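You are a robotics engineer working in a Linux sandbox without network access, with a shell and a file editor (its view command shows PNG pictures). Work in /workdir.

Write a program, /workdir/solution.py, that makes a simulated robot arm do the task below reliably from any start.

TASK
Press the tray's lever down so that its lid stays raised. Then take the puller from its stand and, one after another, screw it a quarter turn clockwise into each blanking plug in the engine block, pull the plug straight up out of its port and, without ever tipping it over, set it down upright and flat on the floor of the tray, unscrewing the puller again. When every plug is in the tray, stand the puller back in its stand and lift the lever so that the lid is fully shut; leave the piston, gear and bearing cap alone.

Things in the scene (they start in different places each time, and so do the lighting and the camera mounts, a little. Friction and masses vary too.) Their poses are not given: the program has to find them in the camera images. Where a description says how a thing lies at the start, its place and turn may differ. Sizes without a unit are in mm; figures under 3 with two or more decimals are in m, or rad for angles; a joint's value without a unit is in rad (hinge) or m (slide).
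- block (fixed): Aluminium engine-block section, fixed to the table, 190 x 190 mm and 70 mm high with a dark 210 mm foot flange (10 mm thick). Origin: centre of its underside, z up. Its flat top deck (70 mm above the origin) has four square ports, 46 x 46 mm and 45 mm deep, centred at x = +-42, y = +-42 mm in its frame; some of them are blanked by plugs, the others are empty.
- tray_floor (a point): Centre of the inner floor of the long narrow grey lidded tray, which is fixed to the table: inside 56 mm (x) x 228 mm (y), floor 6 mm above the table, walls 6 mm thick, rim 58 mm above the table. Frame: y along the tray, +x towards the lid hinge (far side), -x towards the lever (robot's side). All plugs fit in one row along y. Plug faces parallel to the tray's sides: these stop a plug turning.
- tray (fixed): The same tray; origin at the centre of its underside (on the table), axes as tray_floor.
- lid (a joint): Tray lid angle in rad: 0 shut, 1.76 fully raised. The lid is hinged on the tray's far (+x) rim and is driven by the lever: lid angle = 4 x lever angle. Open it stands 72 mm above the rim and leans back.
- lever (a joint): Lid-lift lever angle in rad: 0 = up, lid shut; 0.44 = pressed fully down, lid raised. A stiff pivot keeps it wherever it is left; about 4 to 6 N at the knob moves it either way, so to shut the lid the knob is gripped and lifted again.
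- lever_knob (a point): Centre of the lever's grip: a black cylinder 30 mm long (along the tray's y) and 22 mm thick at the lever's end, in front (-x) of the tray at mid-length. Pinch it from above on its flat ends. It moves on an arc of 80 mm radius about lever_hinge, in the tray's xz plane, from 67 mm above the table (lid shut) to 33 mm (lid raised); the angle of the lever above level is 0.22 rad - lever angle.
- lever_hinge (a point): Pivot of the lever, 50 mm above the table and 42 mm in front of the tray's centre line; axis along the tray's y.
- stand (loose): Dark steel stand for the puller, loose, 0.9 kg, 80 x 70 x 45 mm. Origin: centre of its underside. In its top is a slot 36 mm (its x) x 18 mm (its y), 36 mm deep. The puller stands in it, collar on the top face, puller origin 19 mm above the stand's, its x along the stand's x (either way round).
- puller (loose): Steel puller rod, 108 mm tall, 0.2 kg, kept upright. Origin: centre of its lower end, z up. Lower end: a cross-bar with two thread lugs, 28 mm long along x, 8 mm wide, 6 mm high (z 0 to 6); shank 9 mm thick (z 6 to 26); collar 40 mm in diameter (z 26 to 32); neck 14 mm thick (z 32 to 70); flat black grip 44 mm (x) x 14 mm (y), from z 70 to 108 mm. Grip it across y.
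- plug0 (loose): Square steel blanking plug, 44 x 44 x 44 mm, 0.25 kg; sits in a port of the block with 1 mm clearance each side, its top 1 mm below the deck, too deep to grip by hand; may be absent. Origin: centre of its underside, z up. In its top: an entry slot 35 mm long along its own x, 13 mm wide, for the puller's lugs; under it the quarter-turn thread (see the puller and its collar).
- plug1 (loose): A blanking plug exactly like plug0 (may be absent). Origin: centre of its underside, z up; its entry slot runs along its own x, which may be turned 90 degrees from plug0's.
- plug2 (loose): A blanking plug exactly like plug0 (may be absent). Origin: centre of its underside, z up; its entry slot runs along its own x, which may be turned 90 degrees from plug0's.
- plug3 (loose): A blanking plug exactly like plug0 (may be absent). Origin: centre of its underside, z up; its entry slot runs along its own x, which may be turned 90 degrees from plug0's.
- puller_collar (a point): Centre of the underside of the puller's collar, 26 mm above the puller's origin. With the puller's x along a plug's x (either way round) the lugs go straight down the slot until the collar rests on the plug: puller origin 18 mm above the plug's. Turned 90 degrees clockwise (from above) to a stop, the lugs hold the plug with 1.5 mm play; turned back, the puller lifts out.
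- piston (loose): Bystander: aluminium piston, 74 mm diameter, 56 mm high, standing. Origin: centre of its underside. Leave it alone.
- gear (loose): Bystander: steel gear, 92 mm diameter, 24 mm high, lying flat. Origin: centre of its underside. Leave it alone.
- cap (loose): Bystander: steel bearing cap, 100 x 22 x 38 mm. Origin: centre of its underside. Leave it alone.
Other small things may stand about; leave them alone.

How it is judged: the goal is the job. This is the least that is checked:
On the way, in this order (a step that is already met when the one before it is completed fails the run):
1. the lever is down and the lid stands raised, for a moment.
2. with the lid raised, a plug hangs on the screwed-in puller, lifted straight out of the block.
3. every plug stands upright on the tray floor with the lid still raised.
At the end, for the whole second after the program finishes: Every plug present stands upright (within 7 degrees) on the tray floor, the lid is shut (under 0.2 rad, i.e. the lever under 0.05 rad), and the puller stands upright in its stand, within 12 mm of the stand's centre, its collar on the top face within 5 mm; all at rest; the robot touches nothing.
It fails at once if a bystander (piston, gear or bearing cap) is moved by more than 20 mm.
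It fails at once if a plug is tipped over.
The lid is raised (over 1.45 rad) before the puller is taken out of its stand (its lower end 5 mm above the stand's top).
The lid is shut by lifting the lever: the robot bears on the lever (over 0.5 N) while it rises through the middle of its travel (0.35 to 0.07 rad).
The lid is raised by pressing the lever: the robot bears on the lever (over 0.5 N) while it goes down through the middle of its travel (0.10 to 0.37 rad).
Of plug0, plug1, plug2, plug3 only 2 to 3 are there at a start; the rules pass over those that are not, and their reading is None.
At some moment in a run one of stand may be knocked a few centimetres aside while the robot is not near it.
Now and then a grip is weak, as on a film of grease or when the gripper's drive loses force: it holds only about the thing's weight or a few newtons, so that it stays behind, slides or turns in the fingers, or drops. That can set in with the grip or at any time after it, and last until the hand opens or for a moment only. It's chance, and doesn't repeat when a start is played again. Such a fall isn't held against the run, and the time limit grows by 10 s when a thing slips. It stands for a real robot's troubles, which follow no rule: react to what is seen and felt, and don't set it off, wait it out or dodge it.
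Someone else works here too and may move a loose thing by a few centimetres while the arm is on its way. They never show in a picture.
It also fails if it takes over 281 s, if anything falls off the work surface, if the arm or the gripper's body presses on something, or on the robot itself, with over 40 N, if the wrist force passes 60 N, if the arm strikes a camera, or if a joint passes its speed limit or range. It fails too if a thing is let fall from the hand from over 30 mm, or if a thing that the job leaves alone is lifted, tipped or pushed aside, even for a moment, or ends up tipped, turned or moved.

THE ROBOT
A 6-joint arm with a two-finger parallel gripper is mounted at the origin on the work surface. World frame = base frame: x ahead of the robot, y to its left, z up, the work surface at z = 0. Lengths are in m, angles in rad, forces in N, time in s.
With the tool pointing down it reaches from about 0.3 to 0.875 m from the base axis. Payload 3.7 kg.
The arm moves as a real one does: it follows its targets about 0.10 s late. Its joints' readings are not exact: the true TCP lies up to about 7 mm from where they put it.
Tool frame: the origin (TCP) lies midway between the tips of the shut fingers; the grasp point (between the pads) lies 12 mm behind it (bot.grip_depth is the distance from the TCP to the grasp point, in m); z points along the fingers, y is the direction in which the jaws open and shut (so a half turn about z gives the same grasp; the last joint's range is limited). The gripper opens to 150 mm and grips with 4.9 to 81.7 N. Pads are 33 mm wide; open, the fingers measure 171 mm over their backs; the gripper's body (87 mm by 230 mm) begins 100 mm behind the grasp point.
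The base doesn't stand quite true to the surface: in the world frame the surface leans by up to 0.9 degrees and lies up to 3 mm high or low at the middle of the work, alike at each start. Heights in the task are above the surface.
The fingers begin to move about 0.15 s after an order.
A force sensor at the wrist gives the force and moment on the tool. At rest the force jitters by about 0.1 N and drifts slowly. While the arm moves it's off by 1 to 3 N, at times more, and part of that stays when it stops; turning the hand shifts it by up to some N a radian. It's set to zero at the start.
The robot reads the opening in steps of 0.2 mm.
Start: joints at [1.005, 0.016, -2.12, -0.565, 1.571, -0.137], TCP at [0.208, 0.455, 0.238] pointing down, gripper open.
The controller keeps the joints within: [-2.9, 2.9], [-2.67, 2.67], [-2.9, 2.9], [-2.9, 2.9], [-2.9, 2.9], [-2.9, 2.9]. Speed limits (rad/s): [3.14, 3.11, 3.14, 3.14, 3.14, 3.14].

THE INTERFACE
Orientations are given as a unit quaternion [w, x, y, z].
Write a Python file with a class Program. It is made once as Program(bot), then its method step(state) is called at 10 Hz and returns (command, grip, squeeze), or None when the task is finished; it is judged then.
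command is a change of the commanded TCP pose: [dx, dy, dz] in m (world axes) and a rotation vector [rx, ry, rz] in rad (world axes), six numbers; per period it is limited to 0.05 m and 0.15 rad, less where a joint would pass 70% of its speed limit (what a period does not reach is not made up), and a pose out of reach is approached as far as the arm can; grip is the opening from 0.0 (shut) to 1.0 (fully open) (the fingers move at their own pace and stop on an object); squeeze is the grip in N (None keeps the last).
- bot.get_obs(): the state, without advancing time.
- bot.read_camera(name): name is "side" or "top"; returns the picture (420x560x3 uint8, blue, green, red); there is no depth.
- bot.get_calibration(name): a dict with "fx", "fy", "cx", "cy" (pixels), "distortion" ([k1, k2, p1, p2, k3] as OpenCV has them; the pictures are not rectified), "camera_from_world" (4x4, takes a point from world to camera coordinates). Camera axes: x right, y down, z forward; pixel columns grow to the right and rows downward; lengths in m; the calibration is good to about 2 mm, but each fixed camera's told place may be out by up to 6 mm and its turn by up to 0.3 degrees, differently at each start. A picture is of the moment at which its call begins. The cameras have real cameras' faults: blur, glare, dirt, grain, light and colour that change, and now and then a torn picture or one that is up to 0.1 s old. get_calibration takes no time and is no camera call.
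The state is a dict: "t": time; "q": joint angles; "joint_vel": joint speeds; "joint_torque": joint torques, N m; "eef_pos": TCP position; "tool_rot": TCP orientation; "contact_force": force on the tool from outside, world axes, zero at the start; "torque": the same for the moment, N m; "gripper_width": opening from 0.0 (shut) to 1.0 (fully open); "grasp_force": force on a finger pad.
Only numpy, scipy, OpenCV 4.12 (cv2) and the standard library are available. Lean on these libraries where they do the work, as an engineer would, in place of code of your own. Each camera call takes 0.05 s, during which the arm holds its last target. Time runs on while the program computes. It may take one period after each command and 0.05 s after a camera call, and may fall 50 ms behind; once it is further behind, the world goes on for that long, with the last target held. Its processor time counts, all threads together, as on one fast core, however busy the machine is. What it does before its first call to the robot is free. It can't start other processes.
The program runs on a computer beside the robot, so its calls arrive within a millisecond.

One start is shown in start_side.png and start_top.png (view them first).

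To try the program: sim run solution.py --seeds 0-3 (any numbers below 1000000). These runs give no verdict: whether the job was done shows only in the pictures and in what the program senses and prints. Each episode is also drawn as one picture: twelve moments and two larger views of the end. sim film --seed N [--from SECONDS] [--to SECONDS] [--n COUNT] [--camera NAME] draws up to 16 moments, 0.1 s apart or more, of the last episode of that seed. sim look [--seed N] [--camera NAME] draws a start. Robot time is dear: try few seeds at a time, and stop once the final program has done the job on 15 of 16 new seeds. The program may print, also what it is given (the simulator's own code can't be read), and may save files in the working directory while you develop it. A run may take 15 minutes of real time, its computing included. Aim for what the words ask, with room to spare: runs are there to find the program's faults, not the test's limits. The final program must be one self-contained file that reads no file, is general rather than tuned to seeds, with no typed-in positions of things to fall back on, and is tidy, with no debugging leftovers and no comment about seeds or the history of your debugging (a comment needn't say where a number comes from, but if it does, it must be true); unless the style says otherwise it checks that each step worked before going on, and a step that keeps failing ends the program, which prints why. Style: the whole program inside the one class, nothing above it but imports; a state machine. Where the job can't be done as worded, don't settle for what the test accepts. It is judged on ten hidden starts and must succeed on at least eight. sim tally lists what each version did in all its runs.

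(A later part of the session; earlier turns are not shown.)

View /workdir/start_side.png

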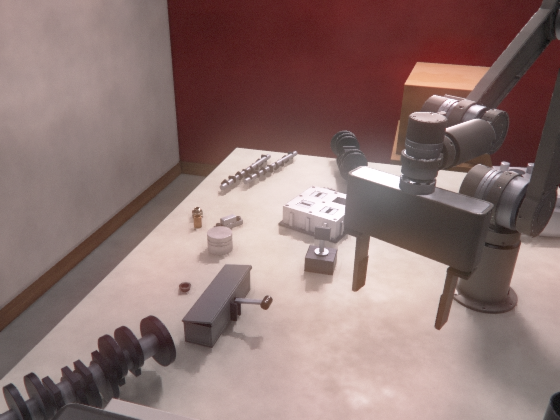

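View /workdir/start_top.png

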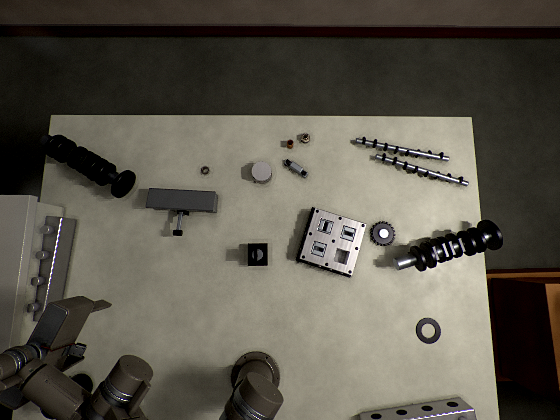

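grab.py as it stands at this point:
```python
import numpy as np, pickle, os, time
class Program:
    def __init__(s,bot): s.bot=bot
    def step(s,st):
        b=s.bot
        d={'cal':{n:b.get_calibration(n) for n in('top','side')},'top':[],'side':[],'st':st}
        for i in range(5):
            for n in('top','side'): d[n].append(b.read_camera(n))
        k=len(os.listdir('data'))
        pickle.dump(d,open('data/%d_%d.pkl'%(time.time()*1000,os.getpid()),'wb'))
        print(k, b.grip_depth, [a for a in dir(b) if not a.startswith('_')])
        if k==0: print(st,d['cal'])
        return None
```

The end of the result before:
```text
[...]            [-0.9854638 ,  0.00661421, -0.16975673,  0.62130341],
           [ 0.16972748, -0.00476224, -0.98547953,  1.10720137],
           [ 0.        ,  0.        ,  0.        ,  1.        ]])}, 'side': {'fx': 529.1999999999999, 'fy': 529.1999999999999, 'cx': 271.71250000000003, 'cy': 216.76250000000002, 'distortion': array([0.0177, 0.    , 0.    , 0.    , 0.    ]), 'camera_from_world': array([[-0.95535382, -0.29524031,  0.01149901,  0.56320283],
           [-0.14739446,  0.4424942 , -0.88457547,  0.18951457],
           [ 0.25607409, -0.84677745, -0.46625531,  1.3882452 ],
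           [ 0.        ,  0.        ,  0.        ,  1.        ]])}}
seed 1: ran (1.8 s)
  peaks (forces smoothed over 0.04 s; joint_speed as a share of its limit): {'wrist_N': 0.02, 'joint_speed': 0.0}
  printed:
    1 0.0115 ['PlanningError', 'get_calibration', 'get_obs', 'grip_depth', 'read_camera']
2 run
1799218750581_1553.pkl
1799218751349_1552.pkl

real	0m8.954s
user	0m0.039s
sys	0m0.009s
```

```bash
cd /workdir; sed -i "s/^        print(k, b.*$//; s/^        if k==0.*$//" grab.py; rm data/*; for s in $(seq 0 23); do sim run grab.py --seeds $s >/dev/null; mv data/1799*.pkl data/s$s.pkl; done; ls data; cat > mont.py <<'E'
import pickle,cv2,numpy as np
T=[]
for s in range(24):
    d=pickle.load(open(f'data/s{s}.pkl','rb'))
    c=d['cal'];
    print(s,[np.linalg.inv(c[n]['camera_from_world'])[:3,3].round(3) for n in c], c['top']['fx'],c['side']['fx'])
    T.append(cv2.resize(np.median(d['top'],0).astype('u1')[120:300,110:420],None,fx=1.5,fy=1.5))
cv2.imwrite('z.png',np.vstack([np.hstack(T[i:i+4]) for i in range(0,24,4)]))
E
python3 mont.py
```

View /workdir/z.png

```text
s0.pkl
s1.pkl
s10.pkl
s11.pkl
s12.pkl
s13.pkl
s14.pkl
s15.pkl
s16.pkl
s17.pkl
s18.pkl
s19.pkl
s2.pkl
s20.pkl
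s21.pkl
s22.pkl
s23.pkl
s3.pkl
s4.pkl
s5.pkl
s6.pkl
s7.pkl
s8.pkl
s9.pkl
0 [array([ 0.424, -0.087,  1.197]), array([0.21 , 1.258, 0.808])] 320.88875 529.1999999999999
1 [array([ 0.406, -0.076,  1.218]), array([0.21 , 1.272, 0.823])] 320.88875 529.1999999999999
2 [array([ 0.417, -0.059,  1.223]), array([0.206, 1.276, 0.845])] 320.88875 529.1999999999999
3 [array([ 0.43 , -0.076,  1.224]), array([0.19 , 1.282, 0.809])] 320.88875 529.1999999999999
4 [array([ 0.407, -0.089,  1.221]), array([0.226, 1.245, 0.838])] 320.88875 529.1999999999999
5 [array([ 0.416, -0.064,  1.209]), array([0.193, 1.269, 0.828])] 320.88875 529.1999999999999
6 [array([ 0.443, -0.09 ,  1.212]), array([0.211, 1.259, 0.822])] 320.88875 529.1999999999999
7 [array([ 0.403, -0.085,  1.202]), array([0.192, 1.254, 0.829])] 320.88875 529.1999999999999
8 [array([ 0.438, -0.068,  1.214]), array([0.225, 1.26 , 0.847])] 320.88875 529.1999999999999
9 [array([ 0.416, -0.077,  1.223]), array([0.223, 1.275, 0.831])] 320.88875 529.1999999999999
10 [array([ 0.443, -0.086,  1.228]), array([0.227, 1.277, 0.848])] 320.88875 529.1999999999999
11 [array([ 0.413, -0.084,  1.228]), array([0.217, 1.256, 0.851])] 320.88875 529.1999999999999
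12 [array([ 0.426, -0.069,  1.211]), array([0.193, 1.277, 0.841])] 320.88875 529.1999999999999
13 [array([ 0.44 , -0.079,  1.225]), array([0.197, 1.265, 0.839])] 320.88875 529.1999999999999
14 [array([ 0.437, -0.076,  1.216]), array([0.202, 1.255, 0.826])] 320.88875 529.1999999999999
15 [array([ 0.413, -0.072,  1.223]), array([0.205, 1.27 , 0.839])] 320.88875 529.1999999999999
16 [array([ 0.417, -0.099,  1.22 ]), array([0.228, 1.247, 0.814])] 320.88875 529.1999999999999
17 [array([ 0.444, -0.064,  1.208]), array([0.206, 1.25 , 0.812])] 320.88875 529.1999999999999
18 [array([ 0.427, -0.093,  1.221]), array([0.199, 1.268, 0.842])] 320.88875 529.1999999999999
19 [array([ 0.44 , -0.084,  1.217]), array([0.208, 1.258, 0.833])] 320.88875 529.1999999999999
20 [array([ 0.438, -0.059,  1.224]), array([0.199, 1.248, 0.819])] 320.88875 529.1999999999999
21 [array([ 0.438, -0.06 ,  1.208]), array([0.203, 1.271, 0.826])] 320.88875 529.1999999999999
22 [array([ 0.411, -0.088,  1.195]), array([0.207, 1.259, 0.83 ])] 320.88875 529.1999999999999
23 [array([ 0.429, -0.073,  1.231]), array([0.194, 1.254, 0.838])] 320.88875 529.1999999999999
```

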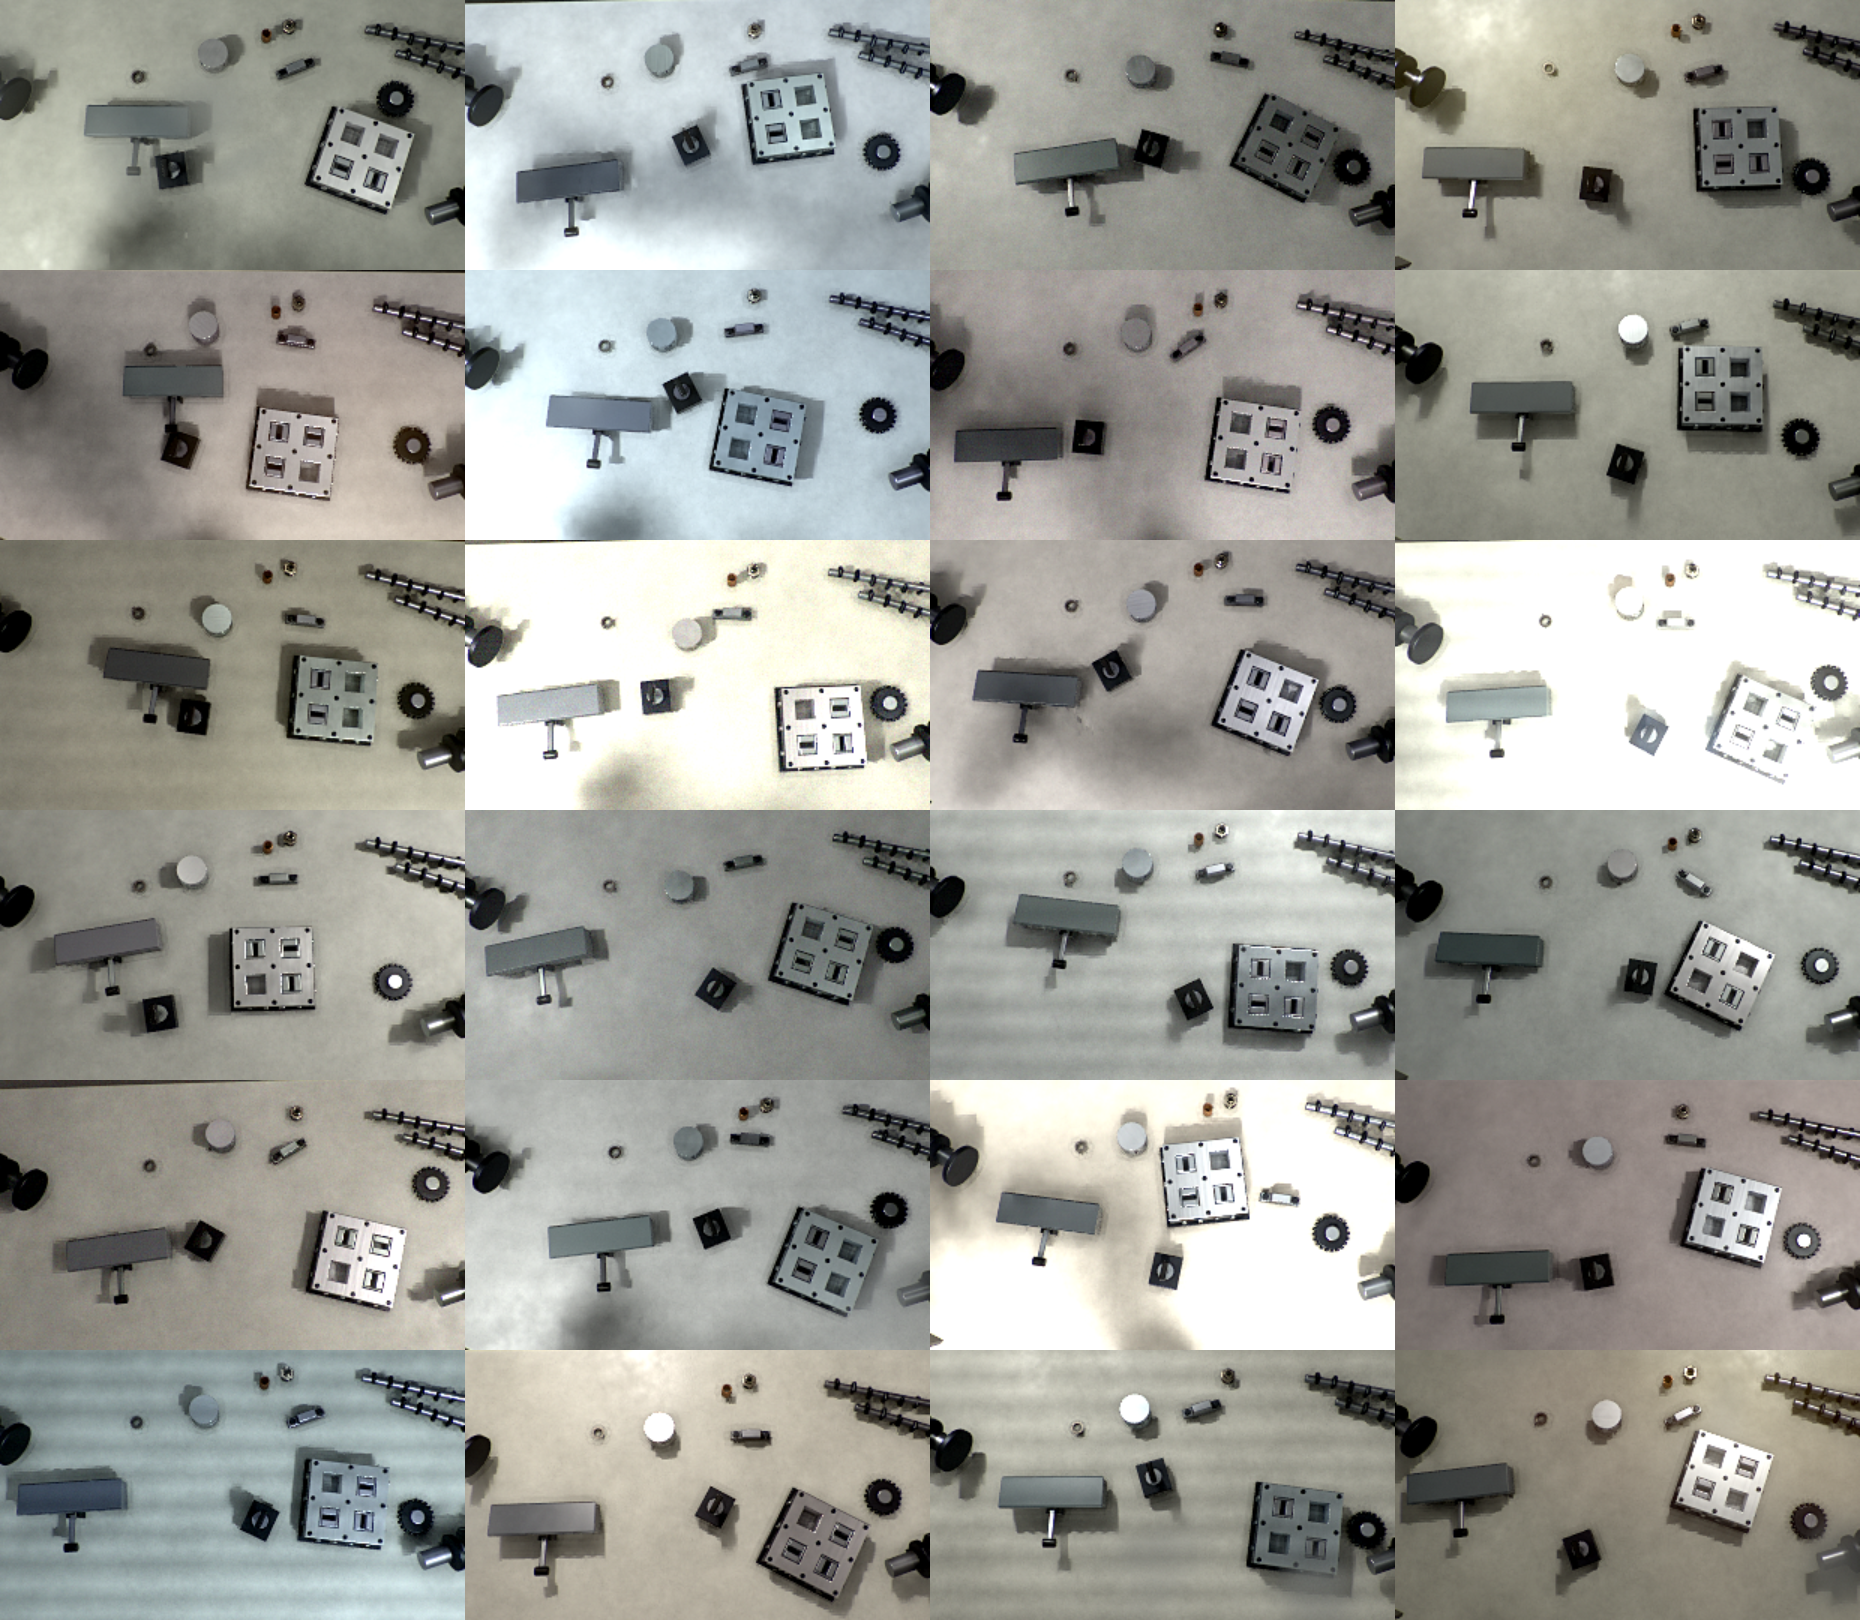

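```bash
cd /workdir; cat > z.py <<'E'
import pickle,cv2,numpy as np
R=[]
for s,tc,sc in[(4,(235,215),(250,275)),(0,(210,215),(260,275)),(11,(185,230),(270,290))]:
    d=pickle.load(open(f'data/s{s}.pkl','rb'))
    r=[]
    for n,c in(('top',tc),('side',sc)):
        im=np.mean(d[n],0)[c[1]-50:c[1]+50,c[0]-80:c[0]+80]
        im=(255*(im/im.max())**.7).astype('u1')
        r.append(cv2.resize(im,None,fx=5.5,fy=5.5,interpolation=cv2.INTER_CUBIC))
    R.append(np.hstack(r))
cv2.imwrite('z.png',np.vstack(R))
E
python3 z.py
```

View /workdir/z.png

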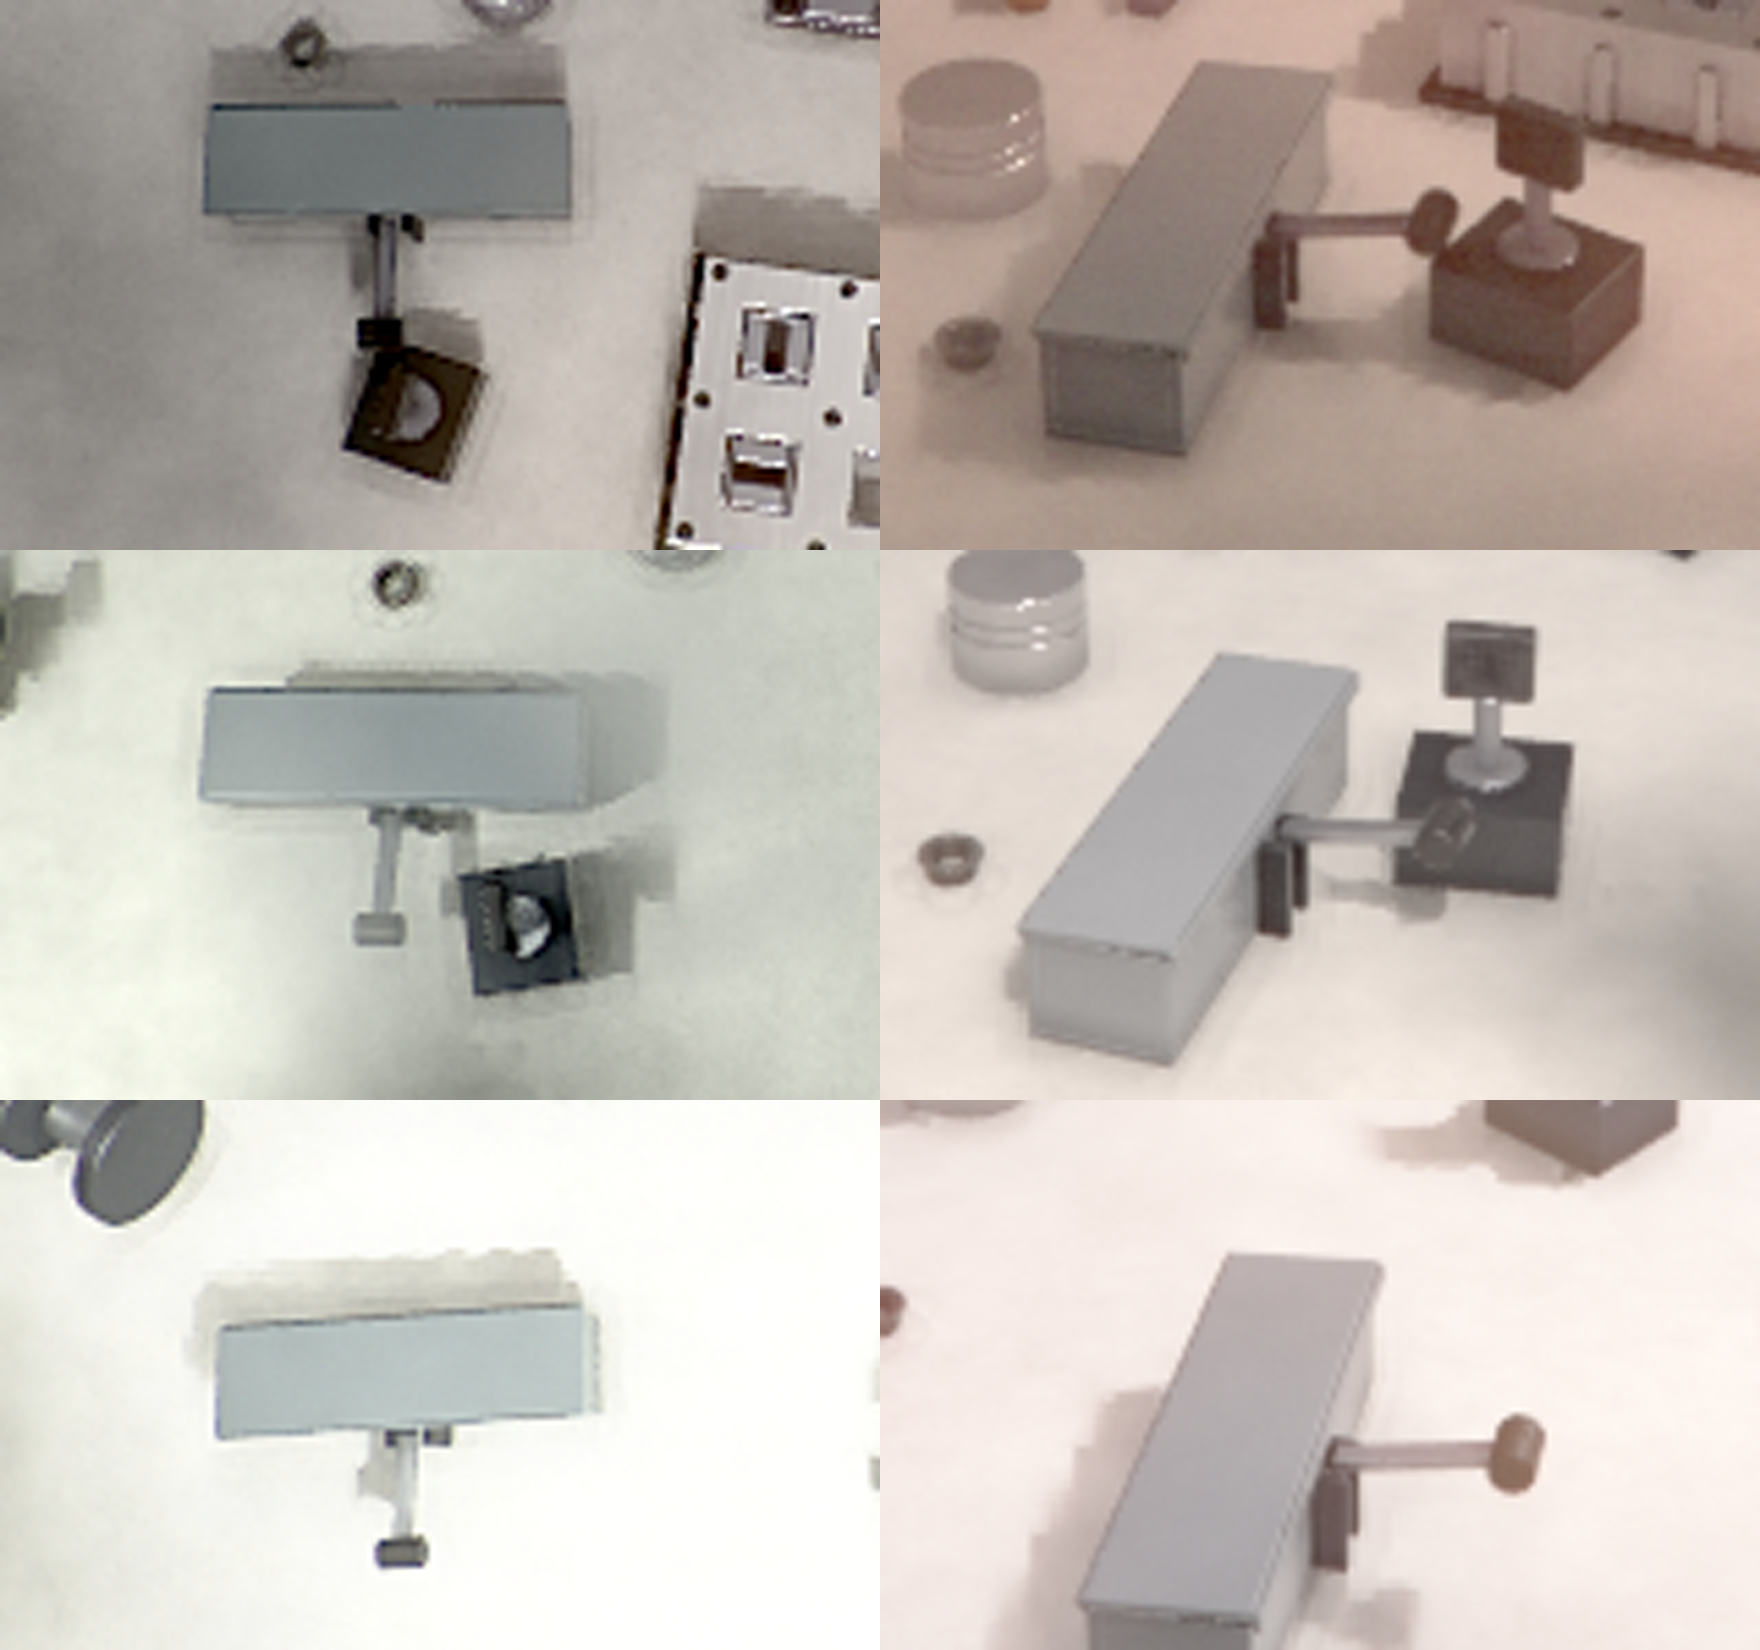

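```bash
cd /workdir; cat > vis.py <<'E'
import cv2
import numpy as np
from scipy import ndimage, optimize


class Program:
    # ---- vision
    ZOOM = 2
    GRID = 0.003
    AREA = (0.26, 0.90, -0.62, 0.62)
    PORTS = np.array([[1, 1], [-1, 1], [-1, -1], [1, -1]]) * 0.042
    DECK = 0.070
    LID = (0.036, 0.122, 0.062)
    BOLT = 0.080

    @staticmethod
    def turn(yaw):
        c, s = np.cos(yaw), np.sin(yaw)
        return np.array([[c, -s], [s, c]])

    def place(self, pose, points):
        """Points of a thing with pose (x, y, yaw[, z]) in the world."""
        out = np.array(points, float)
        out[..., :2] = out[..., :2] @ self.turn(pose[2]).T + pose[:2]
        if len(pose) > 3:
            out[..., 2] += pose[3]
        return out

    def make_view(self, name, frames):
        cal = self.bot.get_calibration(name)
        k = np.array([[cal["fx"], 0, cal["cx"]], [0, cal["fy"], cal["cy"]], [0, 0, 1]])
        big = np.diag([self.ZOOM, self.ZOOM, 1.0]) @ k
        h, w = frames[0].shape[:2]
        maps = cv2.initUndistortRectifyMap(k, np.asarray(cal["distortion"]), None, big,
                                           (w * self.ZOOM, h * self.ZOOM), cv2.CV_32FC1)
        image = np.median(frames, axis=0).astype(np.float32)
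        image = cv2.remap(np.sqrt(image + 10), *maps, cv2.INTER_CUBIC, borderMode=cv2.BORDER_REPLICATE)
        soft = cv2.GaussianBlur(image, (0, 0), 1.3)
        extrinsic = np.asarray(cal["camera_from_world"])
        return {"P": big @ extrinsic[:3], "eye": np.linalg.inv(extrinsic)[:3, 3],
                "grey": image.mean(axis=2), "soft": soft,
                "slope": np.dstack([cv2.Sobel(soft, cv2.CV_32F, 1, 0), cv2.Sobel(soft, cv2.CV_32F, 0, 1)]) / 4}

    @staticmethod
    def project(view, points):
        p = points @ view["P"][:, :3].T + view["P"][:, 3]
        return p[..., :2] / p[..., 2:]

    def sample(self, view, layer, points):
        uv = self.project(view, points).reshape(-1, 2)
        image = view[layer]
        if image.ndim == 2:
            return ndimage.map_coordinates(image, uv.T[::-1], order=1, mode="nearest").reshape(points.shape[:-1])
        return cv2.remap(image, uv[None].astype(np.float32), None, cv2.INTER_LINEAR)[0]

    # An edge model is an array with one row per edge point: place (3), direction along
    # the edge (3), direction out of the part (3), sign, weight.
    @staticmethod
    def segment(a, b, out, sign=0, weight=1.0):
        a, b = np.array(a, float), np.array(b, float)
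        length = np.linalg.norm(b - a)
        n = max(2, int(length / 0.004))
        points = a + np.outer((np.arange(n) + 0.5) / n, b - a)
        return np.hstack([points, np.tile([*(b - a) / length, *out, sign, weight], (n, 1))])

    def rectangle(self, x, y, z, hx, hy, sign=0, weight=1.0):
        return np.vstack(
            [self.segment((x + s * hx, y - hy, z), (x + s * hx, y + hy, z), (s, 0, 0), sign, weight) for s in (-1, 1)]
            + [self.segment((x - hx, y + s * hy, z), (x + hx, y + s * hy, z), (0, s, 0), sign, weight) for s in (-1, 1)])

    @staticmethod
    def circle(x, y, z, radius, sign=0, weight=1.0):
        n = max(8, int(2 * np.pi * radius / 0.004))
        a = np.arange(n) * 2 * np.pi / n
        c, s, o = np.cos(a), np.sin(a), np.zeros(n)
        return np.column_stack([x + radius * c, y + radius * s, o + z, -s, c, o, c, s, o, o + sign, o + weight])

    def silhouette(self, low, high, eye, sign=0, weight=1.0):
        low, high = np.array(low), np.array(high)
        rows = []
        for along in range(3):
            i, j = (along + 1) % 3, (along + 2) % 3
            for si in (-1, 1):
                for sj in (-1, 1):
                    a, out = low.copy(), np.zeros(3)
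                    a[i], a[j] = (high if si > 0 else low)[i], (high if sj > 0 else low)[j]
                    out[i], out[j] = si, sj
                    if (si * (eye[i] - a[i]) > 0) != (sj * (eye[j] - a[j]) > 0):
                        b = a.copy()
                        b[along] = high[along]
                        rows.append(self.segment(a, b, out, sign, weight))
        return np.vstack(rows)

    @staticmethod
    def hidden(points, eye, low, high):
        ray = eye - points
        ray[np.abs(ray) < 1e-9] = 1e-9
        t0, t1 = (np.array(low) - points) / ray, (np.array(high) - points) / ray
        near, far = np.minimum(t0, t1).max(axis=1), np.maximum(t0, t1).min(axis=1)
        return (near < far) & (far > 0)

    def model(self, kind, eye):
        if kind == "block":
            b = self.BOLT
            parts = [self.rectangle(0, 0, self.DECK, 0.095, 0.095, 0, 0.5)]
            parts += [self.circle(i * b, j * b, self.DECK, 0.0055, 1, 2.0) for i in (-1, 0, 1) for j in (-1, 0, 1)]
            return np.vstack(parts)
        if kind == "tray":
            hx, hy, z = self.LID
            return np.vstack([self.rectangle(0, 0, z, hx, hy),
                              self.rectangle(-0.120, 0, 0.067, 0.011, 0.015, 1, 2.0)])
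        base = self.silhouette((-0.04, -0.035, 0), (0.04, 0.035, 0.045), eye, 1)
        if kind == "stand":
            return base
        grip = (-0.022, -0.007, 0.089), (0.022, 0.007, 0.127)
        rest = np.vstack([base, self.circle(0, 0, 0.051, 0.020, -1)])
        return np.vstack([rest[~self.hidden(rest[:, :3], eye, *grip)], self.silhouette(*grip, eye, 1, 0.5)])

    def seen_from(self, view, pose):
        return np.append((view["eye"][:2] - pose[:2]) @ self.turn(pose[2]), view["eye"][2])

    def scorer(self, view, kind, pose):
        m = self.model(kind, self.seen_from(view, pose))
        uv, along, out = (self.project(view, self.place(pose, m[:, :3] + 0.001 * d)) for d in (0, m[:, 3:6], m[:, 6:9]))
        along = (along - uv) / np.linalg.norm(along - uv, axis=1, keepdims=True)
        normal = along[:, ::-1] * [1, -1]
        normal *= np.sign(np.sum(normal * (out - uv), axis=1))[:, None]
        sign, weight = m[:, 9], m[:, 10] / m[:, 10].sum()

        def score(p):
            g = self.sample(view, "slope", self.place(p, m[:, :3]))
            across = g[:, :3] * normal[:, :1] + g[:, 3:] * normal[:, 1:]
            e = np.where(sign == 0, np.sqrt(np.mean(across ** 2, axis=1)), sign * across.mean(axis=1))
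            return weight @ (e / (np.sqrt(np.mean(g ** 2, axis=1) * 2) + 0.6))
        return score

    def refine(self, view, kind, pose):
        pose = np.array(pose, float)
        for size in (0.004, 0.001):
            score = self.scorer(view, kind, pose)
            simplex = np.vstack([pose, pose + np.diag([size, size, size * 12])])
            fit = optimize.minimize(lambda p: -score(p), pose, method="Nelder-Mead",
                                    options={"initial_simplex": simplex, "xatol": 2e-4, "fatol": 1e-3})
            pose = fit.x
        return -fit.fun, pose

    def search(self, view, kind, area):
        height, yaws = {"block": (self.DECK, np.arange(-45, 45, 3)), "tray": (0.062, np.arange(-90, 91, 3))}.get(
            kind, (0.03, np.arange(-90, 90, 7.5)))
        xs, ys = np.arange(area[0], area[1], self.GRID), np.arange(area[2], area[3], self.GRID)
        grid = np.stack(np.meshgrid(xs, ys, [height], indexing="ij"), axis=-1)[:, :, 0]
        flat = cv2.GaussianBlur(self.sample(view, "grey", grid), (0, 0), 0.9)
        g = np.dstack(np.gradient(flat))
        g /= np.linalg.norm(g, axis=2, keepdims=True) + 0.25
        layers = [g[..., 0], g[..., 1], g[..., 0] ** 2 - g[..., 1] ** 2, 2 * g[..., 0] * g[..., 1]]
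        m = self.model(kind, np.array([0, 0, 1.0]))
        half = int(np.linalg.norm(m[:, :2], axis=1).max() / self.GRID) + 2
        best, best_yaw = np.full(flat.shape, -1.0), np.zeros(flat.shape)
        for yaw in np.radians(yaws):
            cell = np.rint(m[:, :2] @ self.turn(yaw).T / self.GRID).astype(int) + half
            a = np.arctan2(m[:, 7], m[:, 6]) + yaw
            free = m[:, 9] == 0
            total = 0
            for layer, value in zip(layers, (m[:, 9] * np.cos(a), m[:, 9] * np.sin(a), free * np.cos(2 * a), free * np.sin(2 * a))):
                if value.any():
                    kernel = np.zeros((2 * half + 1,) * 2, np.float32)
                    np.add.at(kernel, tuple(cell.T), value * m[:, 10] / m[:, 10].sum())
                    total = total + cv2.filter2D(layer, -1, kernel, borderType=cv2.BORDER_CONSTANT)
            best_yaw[total > best] = yaw
            best = np.maximum(best, total)
        peaks = np.argwhere(best == ndimage.maximum_filter(best, 9))
        peaks = sorted(peaks, key=lambda p: -best[tuple(p)])[:3]
        turns = (0,) if kind in ("block", "tray") else (0, np.pi / 2)
        fits = [self.refine(view, kind, (xs[i], ys[j], best_yaw[i, j] + t)) for i, j in peaks for t in turns]
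        self.dbg=sorted(fits,key=lambda f:-f[0])
        return max(fits, key=lambda f: f[0])
E
cat > tv.py <<'E'
import pickle,cv2,numpy as np,time,sys
from vis import Program
cv2.setNumThreads(1)
class B:
    def get_calibration(s,n): return s.c[n]
T=[];res={}
for s in range(24):
    d=pickle.load(open(f'data/s{s}.pkl','rb'))
    p=Program();p.bot=B();p.bot.c=d['cal']
    t=time.time();v=p.make_view('top',d['top']);o=f'{s} {time.time()-t:.2f}'
    im=cv2.cvtColor(np.clip(v['grey']**2-10,0,255).astype('u1'),cv2.COLOR_GRAY2BGR)
    for k in('block','tray','puller'):
        t=time.time();sc,po=p.search(v,k,p.AREA);res[s,k]=po
        o+=f' | {k} {sc:.2f}/{p.dbg[1][0]:.2f}/{p.dbg[2][0]:.2f} {po[0]:.4f} {po[1]:.4f} {np.degrees(po[2]):.1f} {time.time()-t:.2f}s'
        for u in p.project(v,p.place(po,p.model(k,p.seen_from(v,po))[:,:3])): im[int(round(u[1])),int(round(u[0]))]=(0,0,255)
    print(o);T.append(im[280:580,230:830])
pickle.dump(res,open('res.pkl','wb'))
cv2.imwrite('z.png',np.vstack([np.hstack(T[i:i+3]) for i in range(0,18,3)]))
E
python3 tv.py
```

View /workdir/z.png

```text
0 0.48 | block 0.52/0.35/0.34 0.5390 -0.3441 -20.8 2.69s | tray 0.48/0.41/0.36 0.6281 0.1972 0.2 8.39s | puller 0.61/0.51/0.39 0.5131 0.1146 9.9 1.47s
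1 0.38 | block 0.51/0.38/0.35 0.6367 -0.2466 6.1 2.47s | tray 0.60/0.45/0.35 0.4857 0.2937 5.6 8.06s | puller 0.72/0.53/0.49 0.5716 -0.0000 24.1 1.11s
2 0.29 | block 0.41/0.36/0.33 0.5769 -0.3419 -26.5 2.49s | tray 0.68/0.42/0.37 0.5299 0.1991 9.7 7.98s | puller 0.65/0.50/0.47 0.5668 -0.0055 -14.4 1.12s
3 0.28 | block 0.45/0.37/0.30 0.5509 -0.2820 2.8 2.53s | tray 0.65/0.39/0.37 0.4981 0.3644 1.1 8.04s | puller 0.69/0.52/0.44 0.4523 0.0696 -5.7 1.11s
4 0.11 | block 0.53/0.35/0.34 0.4805 -0.1638 -7.2 2.55s | tray 0.52/0.48/0.42 0.5146 -0.1028 86.4 8.10s | puller 0.60/0.56/0.49 0.4882 0.1150 -19.4 1.13s
5 0.31 | block 0.51/0.34/0.32 0.5097 -0.1777 -12.4 2.49s | tray 0.64/0.44/0.38 0.5650 0.2058 -4.6 7.92s | puller 0.70/0.53/0.48 0.6212 0.0089 26.0 1.21s
6 0.13 | block 0.46/0.33/0.32 0.5068 -0.2592 -8.0 2.50s | tray 0.67/0.50/0.36 0.4933 0.3350 2.5 8.29s | puller 0.66/0.56/0.50 0.5196 0.1436 -3.0 1.10s
7 0.40 | block 0.47/0.34/0.34 0.6425 -0.2377 0.4 2.50s | tray 0.66/0.48/0.35 0.6011 0.2474 2.2 8.01s | puller 0.69/0.52/0.44 0.4487 -0.0086 -16.9 1.15s
8 0.13 | block 0.44/0.35/0.34 0.5398 -0.2907 -4.2 2.87s | tray 0.59/0.42/0.38 0.5985 0.1383 -5.2 8.17s | puller 0.65/0.53/0.45 0.4885 0.0516 -7.0 1.13s
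9 0.39 | block 0.51/0.40/0.33 0.4699 -0.3248 0.6 2.50s | tray 0.61/0.47/0.44 0.5417 0.3392 5.8 8.11s | puller 0.66/0.52/0.47 0.5565 0.0811 6.7 1.10s
10 0.28 | block 0.56/0.42/0.41 0.5124 -0.2955 -20.8 2.45s | tray 0.62/0.46/0.36 0.5263 0.2936 -2.4 7.86s | puller 0.72/0.53/0.51 0.5816 0.0909 31.3 1.15s
11 0.11 | block 0.36/0.28/0.25 0.4592 -0.3394 -24.3 2.53s | tray 0.63/0.39/0.34 0.5178 0.3096 3.6 8.02s | puller 0.62/0.46/0.41 0.4444 -0.0612 -27.6 1.11s
12 0.34 | block 0.47/0.34/0.33 0.5395 -0.1275 1.3 2.52s | tray 0.61/0.39/0.37 0.5997 0.2740 9.9 7.82s | puller 0.66/0.47/0.33 0.4279 0.1438 9.6 1.11s
13 0.29 | block 0.43/0.34/0.31 0.5702 -0.3274 -18.5 2.59s | tray 0.61/0.42/0.39 0.5803 0.3758 12.1 8.16s | puller 0.70/0.55/0.42 0.4832 -0.0625 -34.2 1.51s
14 0.11 | block 0.44/0.33/0.31 0.4735 -0.3052 -2.7 2.83s | tray 0.62/0.47/0.43 0.6404 0.2043 -5.3 8.76s | puller 0.67/0.56/0.52 0.4421 -0.1076 26.1 1.11s
15 0.35 | block 0.50/0.40/0.33 0.5130 -0.2381 -25.3 2.44s | tray 0.63/0.45/0.36 0.5636 0.3351 -0.3 7.75s | puller 0.73/0.33/0.31 0.5023 -0.0409 -8.6 1.11s
16 0.12 | block 0.49/0.32/0.31 0.4871 -0.3177 -14.4 2.45s | tray 0.57/0.46/0.45 0.5270 0.2645 6.5 7.93s | puller 0.64/0.55/0.53 0.5440 0.0573 -31.3 1.13s
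17 0.37 | block 0.49/0.39/0.35 0.4744 -0.3127 -22.0 2.46s | tray 0.67/0.50/0.36 0.5193 0.2282 8.1 8.00s | puller 0.71/0.55/0.45 0.5498 -0.0372 22.7 1.28s
18 0.17 | block 0.52/0.39/0.37 0.6605 -0.1110 7.3 2.49s | tray 0.65/0.38/0.35 0.5691 0.2705 -6.0 8.13s | puller 0.73/0.52/0.49 0.4377 -0.0210 -11.0 1.20s
19 0.35 | block 0.53/0.35/0.34 0.6045 -0.2904 -15.5 2.49s | tray 0.60/0.50/0.45 0.4754 0.2790 3.8 8.08s | puller 0.65/0.43/0.36 0.4658 0.0437 11.9 1.12s
20 0.27 | block 0.42/0.35/0.33 0.5374 -0.3207 -6.2 2.49s | tray 0.64/0.44/0.36 0.5478 0.3476 4.2 7.95s | puller 0.75/0.54/0.44 0.4960 -0.1098 -26.2 1.20s
21 0.12 | block 0.47/0.37/0.33 0.4641 -0.3195 -28.4 2.60s | tray 0.65/0.37/0.35 0.5357 0.3308 1.6 8.01s | puller 0.71/0.56/0.50 0.5558 -0.0800 -28.8 1.14s
22 0.31 | block 0.43/0.31/0.28 0.4832 -0.3338 -8.3 2.54s | tray 0.63/0.40/0.37 0.5732 0.2522 0.0 8.03s | puller 0.74/0.54/0.52 0.6119 0.0076 15.5 1.20s
23 0.28 | block 0.48/0.32/0.31 0.5936 -0.2670 -18.3 2.60s | tray 0.64/0.48/0.38 0.5706 0.3864 7.6 8.19s | puller 0.69/0.52/0.42 0.4149 0.0824 22.7 1.12s
```

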